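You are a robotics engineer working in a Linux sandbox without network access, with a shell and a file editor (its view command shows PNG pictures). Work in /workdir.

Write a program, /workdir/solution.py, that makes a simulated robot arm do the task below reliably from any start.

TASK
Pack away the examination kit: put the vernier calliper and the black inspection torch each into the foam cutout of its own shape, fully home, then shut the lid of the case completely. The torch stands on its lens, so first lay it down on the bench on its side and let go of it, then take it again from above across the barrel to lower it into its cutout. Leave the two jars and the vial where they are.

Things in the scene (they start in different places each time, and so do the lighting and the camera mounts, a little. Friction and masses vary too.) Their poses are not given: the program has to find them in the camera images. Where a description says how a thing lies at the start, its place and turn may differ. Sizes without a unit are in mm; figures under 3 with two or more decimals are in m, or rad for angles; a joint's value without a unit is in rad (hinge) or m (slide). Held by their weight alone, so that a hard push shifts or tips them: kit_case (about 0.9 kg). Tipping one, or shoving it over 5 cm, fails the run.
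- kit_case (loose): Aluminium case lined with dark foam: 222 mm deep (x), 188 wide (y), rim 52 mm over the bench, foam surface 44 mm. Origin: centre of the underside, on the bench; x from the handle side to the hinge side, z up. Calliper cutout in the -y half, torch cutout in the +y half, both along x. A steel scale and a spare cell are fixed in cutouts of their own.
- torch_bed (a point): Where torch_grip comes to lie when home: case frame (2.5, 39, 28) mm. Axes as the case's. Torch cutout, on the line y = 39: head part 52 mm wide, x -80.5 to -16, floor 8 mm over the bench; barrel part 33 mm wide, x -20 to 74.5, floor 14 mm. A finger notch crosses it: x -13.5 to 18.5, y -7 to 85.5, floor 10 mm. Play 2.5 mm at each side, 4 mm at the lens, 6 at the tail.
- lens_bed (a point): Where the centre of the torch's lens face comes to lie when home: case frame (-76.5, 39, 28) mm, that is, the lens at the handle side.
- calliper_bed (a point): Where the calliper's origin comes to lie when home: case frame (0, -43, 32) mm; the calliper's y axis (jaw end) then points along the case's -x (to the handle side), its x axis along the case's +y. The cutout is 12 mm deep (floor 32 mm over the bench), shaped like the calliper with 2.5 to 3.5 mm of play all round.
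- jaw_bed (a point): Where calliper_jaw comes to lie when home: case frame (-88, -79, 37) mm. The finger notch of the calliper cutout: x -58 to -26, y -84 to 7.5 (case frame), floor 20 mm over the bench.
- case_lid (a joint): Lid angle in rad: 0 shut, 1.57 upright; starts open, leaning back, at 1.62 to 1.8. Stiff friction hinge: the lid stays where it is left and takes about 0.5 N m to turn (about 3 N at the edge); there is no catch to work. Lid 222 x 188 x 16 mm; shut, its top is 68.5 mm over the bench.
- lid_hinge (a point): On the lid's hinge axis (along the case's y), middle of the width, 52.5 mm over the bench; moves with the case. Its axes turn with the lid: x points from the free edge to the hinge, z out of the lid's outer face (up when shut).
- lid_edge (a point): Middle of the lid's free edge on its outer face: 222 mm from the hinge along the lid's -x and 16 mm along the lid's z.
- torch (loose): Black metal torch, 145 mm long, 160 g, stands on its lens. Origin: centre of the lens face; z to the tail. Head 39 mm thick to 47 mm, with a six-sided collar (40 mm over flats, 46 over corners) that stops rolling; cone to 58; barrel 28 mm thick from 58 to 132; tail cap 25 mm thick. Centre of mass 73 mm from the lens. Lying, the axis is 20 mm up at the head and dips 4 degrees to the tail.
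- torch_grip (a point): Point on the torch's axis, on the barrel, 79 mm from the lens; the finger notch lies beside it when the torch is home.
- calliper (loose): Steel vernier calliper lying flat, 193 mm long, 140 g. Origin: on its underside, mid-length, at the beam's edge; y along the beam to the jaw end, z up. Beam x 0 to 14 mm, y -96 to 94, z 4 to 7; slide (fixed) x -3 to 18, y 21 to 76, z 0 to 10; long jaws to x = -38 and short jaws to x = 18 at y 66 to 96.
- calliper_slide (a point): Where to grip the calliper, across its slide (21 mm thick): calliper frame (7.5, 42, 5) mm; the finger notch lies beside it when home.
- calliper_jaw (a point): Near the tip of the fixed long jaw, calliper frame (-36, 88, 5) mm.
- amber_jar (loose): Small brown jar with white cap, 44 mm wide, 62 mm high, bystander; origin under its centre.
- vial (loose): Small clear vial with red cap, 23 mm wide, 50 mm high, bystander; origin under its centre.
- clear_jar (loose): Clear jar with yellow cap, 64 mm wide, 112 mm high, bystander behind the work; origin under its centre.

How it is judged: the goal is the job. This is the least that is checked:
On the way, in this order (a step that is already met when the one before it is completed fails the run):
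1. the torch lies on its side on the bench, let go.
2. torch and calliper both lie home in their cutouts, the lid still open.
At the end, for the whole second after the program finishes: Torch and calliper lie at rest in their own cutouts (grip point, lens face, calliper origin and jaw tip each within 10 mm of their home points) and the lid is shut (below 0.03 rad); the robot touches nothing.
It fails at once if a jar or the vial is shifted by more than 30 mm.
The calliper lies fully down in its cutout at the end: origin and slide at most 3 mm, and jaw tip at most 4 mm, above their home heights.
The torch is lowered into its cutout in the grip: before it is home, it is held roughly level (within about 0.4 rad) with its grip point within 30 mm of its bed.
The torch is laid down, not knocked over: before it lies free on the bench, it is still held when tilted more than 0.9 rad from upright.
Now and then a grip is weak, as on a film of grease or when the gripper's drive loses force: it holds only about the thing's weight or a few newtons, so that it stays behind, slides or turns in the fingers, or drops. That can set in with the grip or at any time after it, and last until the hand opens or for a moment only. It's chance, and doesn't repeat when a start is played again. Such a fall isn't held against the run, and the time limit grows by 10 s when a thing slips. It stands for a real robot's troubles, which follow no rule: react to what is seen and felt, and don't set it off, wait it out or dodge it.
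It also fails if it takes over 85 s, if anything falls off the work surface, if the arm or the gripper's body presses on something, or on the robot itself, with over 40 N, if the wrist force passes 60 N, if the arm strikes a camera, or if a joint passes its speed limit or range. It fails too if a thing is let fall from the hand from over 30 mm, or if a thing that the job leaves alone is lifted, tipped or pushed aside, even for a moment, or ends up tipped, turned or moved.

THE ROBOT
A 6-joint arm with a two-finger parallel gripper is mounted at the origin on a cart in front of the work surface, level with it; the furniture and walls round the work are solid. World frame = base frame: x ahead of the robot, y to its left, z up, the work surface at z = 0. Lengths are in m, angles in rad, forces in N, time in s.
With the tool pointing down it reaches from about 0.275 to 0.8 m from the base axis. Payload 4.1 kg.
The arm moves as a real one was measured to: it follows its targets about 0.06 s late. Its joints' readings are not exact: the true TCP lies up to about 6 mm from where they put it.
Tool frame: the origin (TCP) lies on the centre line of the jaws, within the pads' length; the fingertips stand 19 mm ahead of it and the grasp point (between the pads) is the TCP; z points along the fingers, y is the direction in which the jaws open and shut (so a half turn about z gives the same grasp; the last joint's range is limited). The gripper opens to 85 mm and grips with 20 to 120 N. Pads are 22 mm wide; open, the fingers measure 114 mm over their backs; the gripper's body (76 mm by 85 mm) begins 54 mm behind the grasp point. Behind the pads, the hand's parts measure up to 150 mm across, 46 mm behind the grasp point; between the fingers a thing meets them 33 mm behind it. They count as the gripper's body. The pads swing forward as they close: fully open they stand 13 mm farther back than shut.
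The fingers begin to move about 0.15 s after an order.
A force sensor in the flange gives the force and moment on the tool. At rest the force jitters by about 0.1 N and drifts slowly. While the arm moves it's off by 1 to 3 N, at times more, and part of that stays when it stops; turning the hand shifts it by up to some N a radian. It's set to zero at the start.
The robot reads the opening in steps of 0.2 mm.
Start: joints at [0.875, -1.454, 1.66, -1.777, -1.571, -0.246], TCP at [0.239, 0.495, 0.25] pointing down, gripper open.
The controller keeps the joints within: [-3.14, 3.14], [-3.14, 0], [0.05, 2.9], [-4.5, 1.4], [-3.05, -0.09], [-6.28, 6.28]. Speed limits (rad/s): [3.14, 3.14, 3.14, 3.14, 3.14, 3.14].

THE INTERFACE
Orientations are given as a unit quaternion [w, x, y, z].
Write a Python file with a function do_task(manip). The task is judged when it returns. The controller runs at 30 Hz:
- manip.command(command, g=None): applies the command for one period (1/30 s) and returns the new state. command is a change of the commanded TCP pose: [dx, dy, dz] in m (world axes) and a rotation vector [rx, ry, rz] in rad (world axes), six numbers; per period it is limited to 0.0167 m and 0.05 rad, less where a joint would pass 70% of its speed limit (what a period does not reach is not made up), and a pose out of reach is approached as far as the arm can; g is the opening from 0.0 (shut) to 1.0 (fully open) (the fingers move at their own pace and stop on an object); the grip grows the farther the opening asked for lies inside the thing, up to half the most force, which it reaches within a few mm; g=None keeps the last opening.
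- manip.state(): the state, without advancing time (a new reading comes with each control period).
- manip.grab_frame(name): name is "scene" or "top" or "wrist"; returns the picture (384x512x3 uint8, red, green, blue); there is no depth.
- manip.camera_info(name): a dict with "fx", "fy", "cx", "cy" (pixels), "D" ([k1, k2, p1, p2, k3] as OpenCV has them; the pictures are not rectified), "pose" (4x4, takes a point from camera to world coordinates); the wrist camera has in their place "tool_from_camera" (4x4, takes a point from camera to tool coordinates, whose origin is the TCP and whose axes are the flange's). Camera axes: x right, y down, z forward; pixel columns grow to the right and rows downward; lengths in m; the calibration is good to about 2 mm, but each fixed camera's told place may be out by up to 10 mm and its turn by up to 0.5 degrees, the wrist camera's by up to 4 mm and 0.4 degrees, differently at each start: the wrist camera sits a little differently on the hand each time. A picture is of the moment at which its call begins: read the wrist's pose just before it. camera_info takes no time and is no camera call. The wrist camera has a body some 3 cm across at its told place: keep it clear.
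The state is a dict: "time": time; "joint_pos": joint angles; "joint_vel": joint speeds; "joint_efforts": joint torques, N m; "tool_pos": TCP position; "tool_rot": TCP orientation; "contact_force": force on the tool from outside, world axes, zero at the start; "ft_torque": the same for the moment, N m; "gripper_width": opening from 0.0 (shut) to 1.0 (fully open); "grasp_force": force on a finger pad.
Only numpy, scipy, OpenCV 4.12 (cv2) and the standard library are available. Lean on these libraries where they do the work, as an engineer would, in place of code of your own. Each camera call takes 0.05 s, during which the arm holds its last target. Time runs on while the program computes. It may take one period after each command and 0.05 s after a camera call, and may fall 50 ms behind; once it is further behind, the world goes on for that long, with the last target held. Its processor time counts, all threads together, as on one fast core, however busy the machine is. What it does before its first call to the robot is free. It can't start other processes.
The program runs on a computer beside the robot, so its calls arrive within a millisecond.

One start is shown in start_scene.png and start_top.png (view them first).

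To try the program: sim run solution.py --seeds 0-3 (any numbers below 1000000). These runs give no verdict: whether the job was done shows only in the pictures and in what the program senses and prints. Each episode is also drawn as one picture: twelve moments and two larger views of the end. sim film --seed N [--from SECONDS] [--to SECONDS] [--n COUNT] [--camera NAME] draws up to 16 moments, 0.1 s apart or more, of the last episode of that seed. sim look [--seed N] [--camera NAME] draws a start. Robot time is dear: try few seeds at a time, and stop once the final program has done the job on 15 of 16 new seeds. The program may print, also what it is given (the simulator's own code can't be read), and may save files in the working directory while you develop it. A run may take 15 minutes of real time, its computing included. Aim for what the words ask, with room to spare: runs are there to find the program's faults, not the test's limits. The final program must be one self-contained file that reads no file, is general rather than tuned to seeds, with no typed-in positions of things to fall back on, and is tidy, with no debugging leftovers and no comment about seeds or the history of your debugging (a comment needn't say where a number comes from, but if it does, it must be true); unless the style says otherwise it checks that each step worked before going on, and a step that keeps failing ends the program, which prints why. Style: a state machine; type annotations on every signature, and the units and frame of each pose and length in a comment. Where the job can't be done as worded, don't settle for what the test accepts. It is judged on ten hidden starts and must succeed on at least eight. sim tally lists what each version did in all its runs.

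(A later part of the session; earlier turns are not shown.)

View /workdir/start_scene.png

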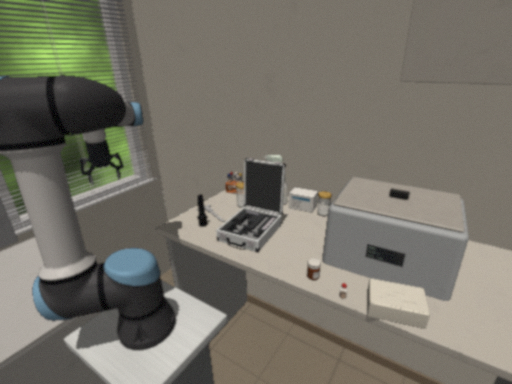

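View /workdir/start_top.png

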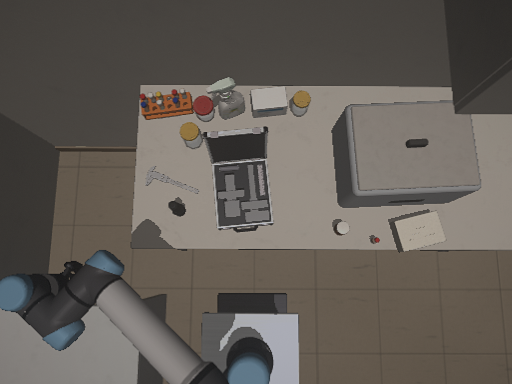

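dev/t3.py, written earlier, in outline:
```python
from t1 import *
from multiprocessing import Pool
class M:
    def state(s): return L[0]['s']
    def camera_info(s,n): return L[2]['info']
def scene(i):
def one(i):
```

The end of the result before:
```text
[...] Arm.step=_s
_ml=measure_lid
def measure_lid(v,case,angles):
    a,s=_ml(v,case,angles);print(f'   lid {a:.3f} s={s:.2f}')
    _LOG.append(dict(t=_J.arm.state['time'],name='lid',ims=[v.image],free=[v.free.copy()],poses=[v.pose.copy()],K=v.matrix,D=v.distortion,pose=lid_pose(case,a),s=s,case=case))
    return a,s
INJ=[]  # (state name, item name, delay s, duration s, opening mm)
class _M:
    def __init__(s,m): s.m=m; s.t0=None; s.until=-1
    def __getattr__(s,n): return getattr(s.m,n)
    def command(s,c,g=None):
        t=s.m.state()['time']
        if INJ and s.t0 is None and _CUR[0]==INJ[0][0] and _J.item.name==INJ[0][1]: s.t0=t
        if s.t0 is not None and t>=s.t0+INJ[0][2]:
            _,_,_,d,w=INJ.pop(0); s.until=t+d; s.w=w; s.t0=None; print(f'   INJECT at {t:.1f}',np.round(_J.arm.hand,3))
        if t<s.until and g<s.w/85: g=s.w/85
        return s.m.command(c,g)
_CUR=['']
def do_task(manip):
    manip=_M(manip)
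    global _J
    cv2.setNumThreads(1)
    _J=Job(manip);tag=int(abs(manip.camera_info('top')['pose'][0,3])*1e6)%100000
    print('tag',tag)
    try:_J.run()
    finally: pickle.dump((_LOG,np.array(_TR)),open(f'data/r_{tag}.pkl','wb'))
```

```bash
cd /workdir && cat -n solution.py | sed -n 266,334p; cat -n solution.py | sed -n 1114,1164p; cat -n solution.py | sed -n 1300,1420p
```

```text
   266	        field = np.dstack([gx[..., 0], gy[..., 0]]) / (np.hypot(gx, gy)[..., :1] + (0.4 if sample.black else 0.06))
   267	    else:  # doubled angles, so that both senses of an edge count alike
   268	        field = np.dstack([(gx ** 2 - gy ** 2).sum(2), (2 * gx * gy).sum(2)])
   269	        field /= (gx ** 2 + gy ** 2).sum(2, keepdims=True) + 0.012 ** 2
   270	    field = cv2.GaussianBlur(field * view.shows(pixels)[..., None], (0, 0), 1.2)
   271	    field = cv2.resize(field, None, fx=0.5, fy=0.5, interpolation=cv2.INTER_AREA)
   272	    scores = []
   273	    for yaw in yaws:
   274	        edges = outline(view, flat_pose(centre, yaw) @ rest)
   275	        at = view.drop(edges.points, centre[2])
   276	        along = unit(view.drop(edges.points + MM * edges.tangents, centre[2]) - at)
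   277	        normal = 1j * (along[:, 0] + 1j * along[:, 1])
   278	        votes = normal * edges.polarity if signed else normal ** 2
   279	        index = np.clip(np.round((at - centre)[:, :2] / cell).astype(int) + margin, 0, 2 * margin)
   280	        template = np.zeros((2 * margin + 1, 2 * margin + 1, 2), np.float32)
   281	        np.add.at(template, (index[:, 1], index[:, 0]), np.c_[votes.real, votes.imag] / len(votes))
   282	        scores.append(cv2.matchTemplate(field, template, cv2.TM_CCORR))
   283	    scores, poses = np.array(scores), []
   284	    for _ in range(count):
   285	        k, row, column = np.unravel_index(np.argmax(scores), scores.shape)
   286	        poses.append(flat_pose(centre + cell * np.array([column - half, row - half, 0]), yaws[k]) @ rest)
   287	        similar = np.cos(yaws - yaws[k]) > np.cos(0.3)
   288	        scores[similar, max(row - 8, 0):row + 9, max(column - 8, 0):column + 9] = -np.inf
   289	    return poses
   290	
   291	
   292	# ---------------------------------------------------------------------------------------------
   293	# Models of the things
   294	# ---------------------------------------------------------------------------------------------
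   295	RIM_HEIGHT, FOAM_HEIGHT = 52 * MM, 44 * MM           # over the bench
   296	CASE_HALF = np.array([111, 94]) * MM                 # case frame x, y
   297	CASE_REST = flat_pose([0, 0, -46 * MM], 0.0)         # the case about the middle of its visible edges
   298	HINGE = np.array([111, 0, 52.5]) * MM                # case frame
   299	LID_LENGTH, LID_THICKNESS = 222 * MM, 16 * MM
   300	LID_START_ANGLES = (1.62, 1.71, 1.8)                 # rad: least, middle, most
   301	JAR_HEIGHT, JAR_RADIUS = 112 * MM, 32 * MM
   302	RIM_INSIDE = np.array([[-104.5, -87.5], [104.5, -87.5], [104.5, 87.5], [-104.5, 87.5]]) * MM  # case frame
   303	CUTOUTS = [np.array(corners) * MM for corners in (   # case frame x, y; anticlockwise
   304	    [[-80.5, 13], [-16, 13], [-16, 22.5], [-13.5, 22.5], [-13.5, -7], [18.5, -7], [18.5, 22.5],
   305	     [74.5, 22.5], [74.5, 55.5], [18.5, 55.5], [18.5, 85.5], [-13.5, 85.5], [-13.5, 55.5],
   306	     [-16, 55.5], [-16, 65], [-80.5, 65]],
   307	    [[-99, -84], [-63, -84], [-63, -48.5], [-58, -48.5], [-58, -84], [-26, -84], [-26, -48.5],
   308	     [-18, -48.5], [-18, -45.5], [99, -45.5], [99, -26.5], [-18, -26.5], [-18, -22.5],
   309	     [-26, -22.5], [-26, 7.5], [-58, 7.5], [-58, -22.5], [-63, -22.5], [-63, -2], [-99, -2]])]
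   310	CALLIPER_LINES = [np.array(line) * MM for line in (  # calliper frame; upper edges
   311	    [[0, 21, 7], [0, -96, 7], [14, -96, 7], [14, 21, 7]],
   312	    [[-3, 21, 10], [18, 21, 10], [18, 76, 10], [-3, 76, 10], [-3, 21, 10]],
   313	    [[-4, 67, 7], [-37, 76.5, 7]], [[-37, 81, 7], [-3, 81, 7]],
   314	    [[-37, 85.5, 7], [0, 96, 7], [0, 81, 7]],
   315	    [[0, 94, 7], [27, 94, 7], [38, 83, 7]], [[37, 79, 7], [14, 81.5, 7], [14, 94, 7]])]
   316	TORCH_PARTS = [np.array([[r * np.cos(a), r * np.sin(a), z] for z, r in rings  # torch frame
   317	                         for a in np.linspace(0, 2 * np.pi, 20, endpoint=False)]) * MM
   318	               for rings in ([(0, 19.5), (40, 19.5)], [(32, 19.5), (35, 22), (47, 22)], [(47, 20), (58.5, 14)],
   319	                             [(50, 13.9), (132, 13.9)], [(120, 12.3), (145, 12.3)])]
   320	BEZEL_WIDTH, BEZEL_RADIUS = 2.8 * MM, 19.5 * MM  # the bright ring round the lens
   321	TORCH_DIP = np.radians(4)  # of the lying torch's axis, towards the tail
   322	
   323	
   324	def case_outline(view: View, pose: Array) -> Edges:
   325	    """The rim's inner edge and the cutouts' upper edges."""
   326	    loops = [np.c_[RIM_INSIDE, np.full(4, RIM_HEIGHT)]]
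   327	    loops += [np.c_[c, np.full(len(c), FOAM_HEIGHT)] for c in CUTOUTS]
   328	    starts = apply(pose, np.vstack(loops))
   329	    ends = apply(pose, np.vstack([np.roll(loop, -1, axis=0) for loop in loops]))
   330	    edges = sample_edges(starts, ends, np.where(np.arange(len(starts)) < 4, -1, 0), 4 * MM)
   331	    # Inside a cutout's edge the camera sees either the dark wall or, past it, the pale floor.
   332	    # The rim's inner wall may be bright or dark, so the rim counts only where that wall is hidden.
   333	    facing = (np.cross(pose[:3, 2], edges.tangents) * unit(view.pose[:3, 3] - edges.points)).sum(1)
   334	    rim, walled = edges.polarity != 0, facing > 0.1
  1114	            raise StepFailed("the wrist camera does not show the pads", State.SURVEY)
  1115	        for view in views:
  1116	            view.pose = view.pose @ np.linalg.inv(told) @ arm.tool_from_camera
  1117	
  1118	        self.travel(np.r_[apply(self.case, np.array([-0.02, 0, 0.24])), np.pi + heading(self.case[:3, 0]), 0, 0],
  1119	                    resume=State.SURVEY)
  1120	        case, support = self.seek_case(arm.look(), 5 * MM)
  1121	        if support < SEEN:
  1122	            raise StepFailed("the wrist camera shows no case", State.SURVEY)
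  1123	        top.pose[:2, 3] += case[:2, 3] - self.case[:2, 3]
  1124	        self.case, self.jars = case, find_jars(top)
  1125	
  1126	        for view, box in product(views, case_boxes(case, self.lid)):
  1127	            view.hide(box.corners())
  1128	        torch, support = self.upright(views, torch[:3, 3], 0.05)
  1129	        if support < GLIMPSED:
  1130	            raise StepFailed("no upright torch is to be seen", State.SURVEY)
  1131	        for view, part in product(views, TORCH.parts):
  1132	            view.hide(apply(torch, part))
  1133	        calliper, support = self.on_bench(CALLIPER, views, np.array([ahead[0], side]), 0.19, ALL_YAWS)
  1134	        if support < SEEN:
  1135	            raise StepFailed("no calliper is to be seen", State.SURVEY)
  1136	        self.poses = {TORCH: torch, CALLIPER: calliper}
  1137	        self.bench = find_bench(top, self.footprints())
  1138	        return State.GRASP_UPRIGHT
  1139	
  1140	    def find(self) -> State:
  1141	        """Look for the item again, wherever it has come to lie."""
  1142	        item, arm = self.item, self.arm
  1143	        arm.set_opening(max(arm.opening(), item.opening))
  1144	        near = middle(item, self.poses[item])
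  1145	        self.move([raised(arm.hand, max(arm.hand[2], self.case[2, 3] + 0.15))], LOADED_SPEED)
  1146	        arm.ask_opening(FULL_OPENING)
  1147	        views = []
  1148	        for side in (0.04, -0.04):
  1149	            self.travel(self.overview(near) + [0, side, 0, 0, 0, 0])
  1150	            views.insert(0, arm.look())
  1151	        results = []
  1152	        if case_boxes(self.case, ())[0].distance(near * [1, 1, 0]) < 0.1:
  1153	            results.append(self.near_bed(views))
  1154	            if results[0][1] < CLEARLY_SEEN:
  1155	                results.append(self.on_case(views, near))
  1156	        for view, box in product(views, case_boxes(self.case, self.lid)):
  1157	            view.hide(box.corners())
  1158	        results.append(self.on_bench(item, views, near, 0.16, ALL_YAWS))
  1159	        if item is TORCH:
  1160	            results.append(self.upright(views, near, 0.16))
  1161	        pose, support = best(results)
  1162	        if support < GLIMPSED:
  1163	            raise StepFailed(f"the {item.name} is not to be seen", State.FIND)
  1164	        self.poses[item] = squared_up(item, pose)
  1300	            raise StepFailed(f"the {self.item.name} is not seen to lie home", State.FIND)
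  1301	        return self.next_item()
  1302	
  1303	    def next_item(self) -> State:
  1304	        self.packed.add(self.item)
  1305	        if self.item is CALLIPER:
  1306	            return State.LOOK_AT_LID
  1307	        self.item, self.lowered = CALLIPER, False
  1308	        return State.PICK
  1309	
  1310	    def facing_lid(self) -> float:
  1311	        """Hand's yaw (rad) with the camera on the handle side, wound like the present one."""
  1312	        yaw = heading(self.case[:3, 0]) + np.pi
  1313	        return float(yaw + 2 * np.pi * np.round((self.arm.hand[3] - yaw) / (2 * np.pi)))
  1314	
  1315	    def look_at_lid(self) -> State:
  1316	        """Measure the lid's angle from above its free edge."""
  1317	        arm = self.arm
  1318	        arm.ask_opening(60 * MM)
  1319	        edge = apply(lid_pose(self.case, float(np.mean(self.lid))), np.array([-LID_LENGTH, 0, 0]))
  1320	        self.travel(np.r_[edge[:2], edge[2] + 0.055, self.facing_lid(), 0, 0], resume=State.LOOK_AT_LID)
  1321	        view = arm.look()
  1322	        angles = np.arange(max(min(self.lid) - 0.25, 0.0), min(max(self.lid) + 0.25, 1.9), 0.004)
  1323	        view.hide(lid_box(self.case, measure_lid(view, self.case, angles)[0]).corners())
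  1324	        self.track_case(view, State.LOOK_AT_LID)
  1325	        angle, contrast = measure_lid(view, self.case, angles)
  1326	        if contrast < 0.25:
  1327	            raise StepFailed("the lid's edge is not to be seen", State.LOOK_AT_LID)
  1328	        self.lid = (angle,)
  1329	        return State.TURN_LID if angle > LID_TURNED + 0.2 else State.PRESS_LID
  1330	
  1331	    def turn_lid(self) -> State:
  1332	        """Grip the lid's edge and turn it forward: a mere push on the upright lid would drag the case."""
  1333	        arm, start = self.arm, self.lid[0]
  1334	        lid_from_tool = make_pose([[0, 0, 1], [1, 0, 0], [0, 1, 0]], [-LID_GRIP, 0, LID_THICKNESS / 2])
  1335	
  1336	        def hand_at(angle: float, slack: float) -> Array:
  1337	            """Hand on the lid's edge at a lid angle (rad), leaning back by `slack` (rad) less than the lid."""
  1338	            tilt = make_pose(Rotation.from_euler("x", -slack).as_matrix(), np.zeros(3))
  1339	            return pose_hand(lid_pose(self.case, angle) @ lid_from_tool @ tilt, arm.hand[3])
  1340	
  1341	        for slack in (0.0, 0.03, 0.06, 0.09):  # spare the elbow from stretching fully
  1342	            if joint_angles(hand_at(start, slack)[None])[0, 2] > 0.5:
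  1343	                break
  1344	        if not reachable(hand_at(start, slack)[None])[0]:
  1345	            raise StepFailed("the lid's edge is out of reach", None)
  1346	        grip, upright = hand_at(start, slack), hand_at(start, max(start - np.pi / 2, 0.0))
  1347	        above = upright - 0.045 * np.r_[hand_pose(grip)[:3, 2], 0, 0, 0]
  1348	        arm.follow(trajectory([arm.hand, raised(above, above[2] + 0.005), above, grip], 0.12), State.LOOK_AT_LID)
  1349	        rest = arm.force()[2]
  1350	        arm.set_opening(LID_THICKNESS - 4 * MM)
  1351	        gripped, angle = arm.opening(), start
  1352	        holding = abs(gripped - LID_THICKNESS) < 5 * MM
  1353	        if holding:
  1354	            arc = trajectory([hand_at(a, s) for a, s in np.linspace([start, slack], [LID_TURNED, 0.0], 12)], 0.08)
  1355	            for load, angle in zip(arm.press_along(arc, rest, 5.0), np.linspace(start, LID_TURNED, len(arc))):
  1356	                holding = arm.opening() < gripped + 3 * MM and load < 35
  1357	                if not holding:
  1358	                    break
  1359	        arm.set_opening(40 * MM)
  1360	        self.lid = (angle,)
  1361	        arm.follow(trajectory([arm.hand, arm.hand - 0.05 * np.r_[hand_pose(arm.hand)[:3, 2], 0, 0, 0]], 0.2),
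  1362	                   State.LOOK_AT_LID)
  1363	        if not holding:
  1364	            raise StepFailed("the grip on the lid did not hold", State.LOOK_AT_LID)
  1365	        return State.LOOK_AT_LID
  1366	
  1367	    def press_lid(self) -> State:
  1368	        """Press the lid down along its arc with the shut fingertips, until the rim is felt."""
  1369	        arm, start = self.arm, self.lid[0] + 0.1
  1370	
  1371	        def hand_at(angle: float) -> Array:
  1372	            """Hand whose fingertips touch the lid's outer face at a lid angle (rad)."""
  1373	            point = apply(lid_pose(self.case, angle), np.array([-LID_CONTACT, 0, LID_THICKNESS]))
  1374	            return np.r_[point + PAD_HALF_WIDTH * self.case[:3, 0] + [0, 0, tip_depth(0.0)], self.facing_lid(), 0, 0]
  1375	
  1376	        arm.set_opening(0.0)
  1377	        arm.follow(trajectory([arm.hand, raised(hand_at(start), arm.hand[2]), hand_at(start)], 0.2), State.LOOK_AT_LID)
  1378	        self.lid = (0.0, start / 2, start)
  1379	        arm.follow(trajectory([hand_at(a) for a in np.linspace(start, 0.045, 16)], 0.1), State.LOOK_AT_LID)
  1380	        shut = hand_at(0.0)[2]
  1381	        pressed = arm.lower(shut - 4 * MM, 0.007, 6.0)
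  1382	        gap = arm.hand[2] - shut
  1383	        arm.follow(trajectory([arm.hand, raised(arm.hand, arm.hand[2] + 0.06)], 0.2), State.LOOK_AT_LID)
  1384	        if not pressed or gap > 3.5 * MM:
  1385	            raise StepFailed("the lid does not come down onto the rim", State.LOOK_AT_LID)
  1386	        return State.DONE
  1387	
  1388	
  1389	def do_task(manip: Any) -> None:
  1390	    cv2.setNumThreads(1)
  1391	    Job(manip).run()
```

```bash
cd /workdir && cat > dev/a11.py <<'E'
from t3 import *
def rough(view,pose): return silhouette(view,[apply(pose,np.vstack(TORCH_PARTS))],3*MM)
def rough2(view,pose): return silhouette(view,[apply(pose,p) for p in TORCH.parts],3*MM)
def f(i):
    cv2.setNumThreads(1)
    im=cv2.imread(f'data/look/{i}.png')[...,::-1]
    im=np.clip(cv2.GaussianBlur(im.astype('f4'),(0,0),.6)+np.random.randn(384,512,3)*1.5,0,255).astype('u1')
    top=View(im,info,T);J=Job(M())
    case=search(top,case_outline,flat_pose([0,0,-.046],0),np.array([.53,0,.046]),.25,np.arange(-1,1.01,.05),.004)[0]
    case,s=fit([top],case_outline,case,[.01,.01,1e-5,1e-5,1e-5,.05],(3,2,2));J.case=case;J.jars=find_jars(top)
    for b in J.obstacles(): top.hide(b.corners())
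    sp=search_standing_torch([top],np.array([.53,0,0]),.45,4)
    o=[]
    for s in sp:
        r=[fit([top],ol,flat_pose(s,0),[8*MM]*2+[1e-5]*4,(3,2,2))[1] for ol in (rough2,)]
        o.append('(%.2f,%5.2f) '%tuple(s[:2])+' '.join('%.2f'%x for x in r))
    return '%2d '%i+' | '.join(o)
with Pool(4) as p:
    for r in p.map(f,list(range(60))+[55,55,7,7]): print(r)
E
OMP_NUM_THREADS=1 python3 dev/a11.py
```

```text
 0 (0.58, 0.33) 0.99 | (0.51,-0.38) 0.35 | (0.51,-0.45) 0.40 | (0.57, 0.29) 0.45
 1 (0.46, 0.35) 0.99 | (0.55,-0.43) 0.37 | (0.55,-0.38) 0.38 | (0.74,-0.28) 0.30
 2 (0.49, 0.31) 0.99 | (0.49, 0.27) 0.44 | (0.54,-0.41) 0.37 | (0.54,-0.35) 0.34
 3 (0.51, 0.35) 0.99 | (0.54,-0.41) 0.33 | (0.72,-0.30) 0.25 | (0.53,-0.37) 0.31
 4 (0.60, 0.29) 0.99 | (0.75,-0.28) 0.31 | (0.51,-0.38) 0.40 | (0.51,-0.45) 0.41
 5 (0.48, 0.32) 0.99 | (0.52,-0.41) 0.35 | (0.75,-0.28) 0.36 | (0.52,-0.45) 0.43
 6 (0.43, 0.23) 0.98 | (0.52,-0.37) 0.41 | (0.75,-0.29) 0.28 | (0.53,-0.44) 0.38
 7 (0.49, 0.18) 0.93 | (0.54,-0.41) 0.42 | (0.54,-0.35) 0.40 | (0.73,-0.27) 0.30
 8 (0.51, 0.23) 0.99 | (0.55,-0.40) 0.40 | (0.56,-0.45) 0.33 | (0.55,-0.36) 0.38
 9 (0.47, 0.21) 0.99 | (0.52,-0.40) 0.39 | (0.52,-0.44) 0.39 | (0.52,-0.36) 0.32
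10 (0.54, 0.26) 0.93 | (0.54,-0.39) 0.37 | (0.53,-0.34) 0.38 | (0.54,-0.45) 0.37
11 (0.55, 0.20) 0.99 | (0.74,-0.30) 0.38 | (0.52, 0.17) 0.69 | (0.49,-0.41) 0.48
12 (0.52, 0.15) 0.98 | (0.75,-0.29) 0.38 | (0.51,-0.45) 0.41 | (0.51,-0.41) 0.40
13 (0.66, 0.22) 0.98 | (0.55,-0.43) 0.32 | (0.55,-0.38) 0.38 | (0.71,-0.31) 0.20
14 (0.54, 0.31) 0.99 | (0.74,-0.29) 0.31 | (0.50,-0.38) 0.36 | (0.51,-0.45) 0.36
15 (0.53, 0.29) 0.98 | (0.52,-0.41) 0.39 | (0.52,-0.35) 0.35 | (0.67,-0.31) 0.33
16 (0.51, 0.25) 0.99 | (0.53,-0.39) 0.39 | (0.53,-0.43) 0.41 | (0.71,-0.30) 0.25
17 (0.55, 0.24) 0.98 | (0.54,-0.42) 0.38 | (0.54,-0.38) 0.32 | (0.74,-0.30) 0.30
18 (0.52, 0.18) 0.99 | (0.52,-0.40) 0.31 | (0.37, 0.25) 0.44 | (0.53,-0.45) 0.40
19 (0.45, 0.29) 0.98 | (0.52,-0.38) 0.26 | (0.75,-0.28) 0.36 | (0.53,-0.45) 0.44
20 (0.41, 0.19) 0.92 | (0.43, 0.23) 0.76 | (0.45, 0.29) 0.32 | (0.43,-0.25) 0.40
21 (0.55, 0.38) 0.92 | (0.74,-0.28) 0.39 | (0.49,-0.35) 0.44 | (0.69,-0.28) 0.38
22 (0.48, 0.21) 0.99 | (0.73,-0.29) 0.33 | (0.50,-0.44) 0.40 | (0.50,-0.39) 0.46
23 (0.56, 0.28) 0.85 | (0.52,-0.35) 0.35 | (0.54, 0.20) 0.30 | (0.40,-0.33) 0.59
24 (0.65, 0.28) 0.99 | (0.53,-0.39) 0.44 | (0.54,-0.45) 0.37 | (0.72,-0.31) 0.25
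25 (0.62, 0.25) 0.96 | (0.52,-0.39) 0.38 | (0.52,-0.43) 0.41 | (0.64, 0.08) 0.56
26 (0.46, 0.32) 0.99 | (0.52,-0.41) 0.36 | (0.75,-0.28) 0.35 | (0.52,-0.37) 0.39
27 (0.45, 0.34) 0.97 | (0.53,-0.43) 0.40 | (0.75,-0.28) 0.34 | (0.70,-0.28) 0.42
28 (0.49, 0.32) 0.99 | (0.53,-0.41) 0.38 | (0.52,-0.35) 0.43 | (0.73,-0.27) 0.30
29 (0.59, 0.37) 0.99 | (0.74,-0.29) 0.32 | (0.50,-0.38) 0.43 | (0.51,-0.45) 0.38
30 (0.61, 0.31) 0.98 | (0.52,-0.38) 0.38 | (0.52,-0.42) 0.39 | (0.40,-0.35) 0.45
31 (0.49, 0.29) 0.88 | (0.52,-0.38) 0.37 | (0.52,-0.43) 0.41 | (0.75,-0.28) 0.37
32 (0.64, 0.25) 0.98 | (0.75,-0.28) 0.38 | (0.52,-0.40) 0.41 | (0.69,-0.28) 0.36
33 (0.52, 0.26) 0.99 | (0.73,-0.31) 0.31 | (0.50,-0.43) 0.41 | (0.39,-0.23) 0.83
34 (0.49, 0.25) 0.97 | (0.55,-0.41) 0.41 | (0.73,-0.29) 0.30 | (0.69,-0.29) 0.32
35 (0.45, 0.16) 0.96 | (0.52,-0.44) 0.40 | (0.75,-0.29) 0.31 | (0.37, 0.20) 0.59
36 (0.49, 0.16) 0.98 | (0.73,-0.31) 0.31 | (0.49,-0.38) 0.48 | (0.49,-0.43) 0.39
37 (0.57, 0.22) 0.99 | (0.74,-0.30) 0.16 | (0.51,-0.43) 0.43 | (0.51,-0.38) 0.44
38 (0.47, 0.32) 0.99 | (0.72,-0.32) 0.40 | (0.46,-0.39) 0.42 | (0.46,-0.44) 0.34
39 (0.47, 0.34) 0.99 | (0.54,-0.44) 0.38 | (0.72,-0.31) 0.27 | (0.54,-0.39) 0.40
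40 (0.47, 0.17) 0.98 | (0.72,-0.34) 0.38 | (0.46,-0.38) 0.43 | (0.45,-0.42) 0.41
41 (0.49, 0.36) 0.99 | (0.74,-0.29) 0.38 | (0.49,-0.41) 0.41 | (0.50,-0.45) 0.41
42 (0.55, 0.19) 0.98 | (0.72,-0.29) 0.37 | (0.48,-0.37) 0.48 | (0.48,-0.44) 0.32
43 (0.46, 0.14) 0.99 | (0.54,-0.40) 0.39 | (0.70,-0.29) 0.29 | (0.75,-0.29) 0.23
44 (0.63, 0.21) 0.99 | (0.52,-0.40) 0.37 | (0.40,-0.29) 0.76 | (0.69,-0.31) 0.33
45 (0.49, 0.34) 0.99 | (0.46, 0.31) 0.51 | (0.51,-0.44) 0.53 | (0.51,-0.40) 0.44
46 (0.60, 0.37) 0.98 | (0.54,-0.44) 0.43 | (0.54,-0.38) 0.39 | (0.72,-0.31) 0.23
47 (0.40, 0.32) 0.99 | (0.54,-0.42) 0.32 | (0.54,-0.36) 0.33 | (0.41, 0.28) 0.12
48 (0.50, 0.31) 0.94 | (0.51,-0.37) 0.40 | (0.52,-0.44) 0.42 | (0.75,-0.29) 0.27
49 (0.61, 0.22) 0.98 | (0.51,-0.40) 0.35 | (0.51,-0.44) 0.34 | (0.73,-0.31) 0.27
50 (0.48, 0.13) 0.95 | (0.51,-0.44) 0.41 | (0.51,-0.40) 0.37 | (0.51,-0.35) 0.38
51 (0.58, 0.37) 0.94 | (0.52,-0.38) 0.41 | (0.72,-0.28) 0.37 | (0.66,-0.28) 0.38
52 (0.58, 0.32) 0.97 | (0.52,-0.44) 0.37 | (0.61, 0.35) 0.32 | (0.52,-0.40) 0.32
53 (0.68, 0.20) 0.98 | (0.52,-0.40) 0.36 | (0.52,-0.45) 0.37 | (0.64, 0.19) 0.25
54 (0.64, 0.25) 0.96 | (0.75,-0.28) 0.32 | (0.52,-0.43) 0.39 | (0.52,-0.39) 0.33
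55 (0.59, 0.30) 0.99 | (0.57,-0.37) 0.39 | (0.58,-0.43) 0.37 | (0.62, 0.34) 0.27
56 (0.40, 0.23) 0.96 | (0.52,-0.37) 0.35 | (0.53,-0.43) 0.38 | (0.42,-0.22) 0.78
57 (0.51, 0.32) 0.99 | (0.72,-0.32) 0.39 | (0.47,-0.41) 0.36 | (0.47,-0.37) 0.36
58 (0.52, 0.29) 0.93 | (0.52,-0.35) 0.43 | (0.68,-0.27) 0.33 | (0.73,-0.27) 0.35
59 (0.47, 0.22) 0.96 | (0.75,-0.27) 0.36 | (0.51,-0.39) 0.39 | (0.51,-0.34) 0.32
55 (0.59, 0.30) 0.99 | (0.57,-0.37) 0.38 | (0.58,-0.43) 0.41 | (0.62, 0.34) 0.27
55 (0.59, 0.30) 0.99 | (0.57,-0.37) 0.38 | (0.58,-0.43) 0.40 | (0.74,-0.26) 0.38
 7 (0.49, 0.18) 0.93 | (0.54,-0.42) 0.35 | (0.54,-0.35) 0.43 | (0.73,-0.27) 0.34
 7 (0.49, 0.18) 0.93 | (0.54,-0.41) 0.37 | (0.54,-0.35) 0.42 | (0.73,-0.27) 0.34
```

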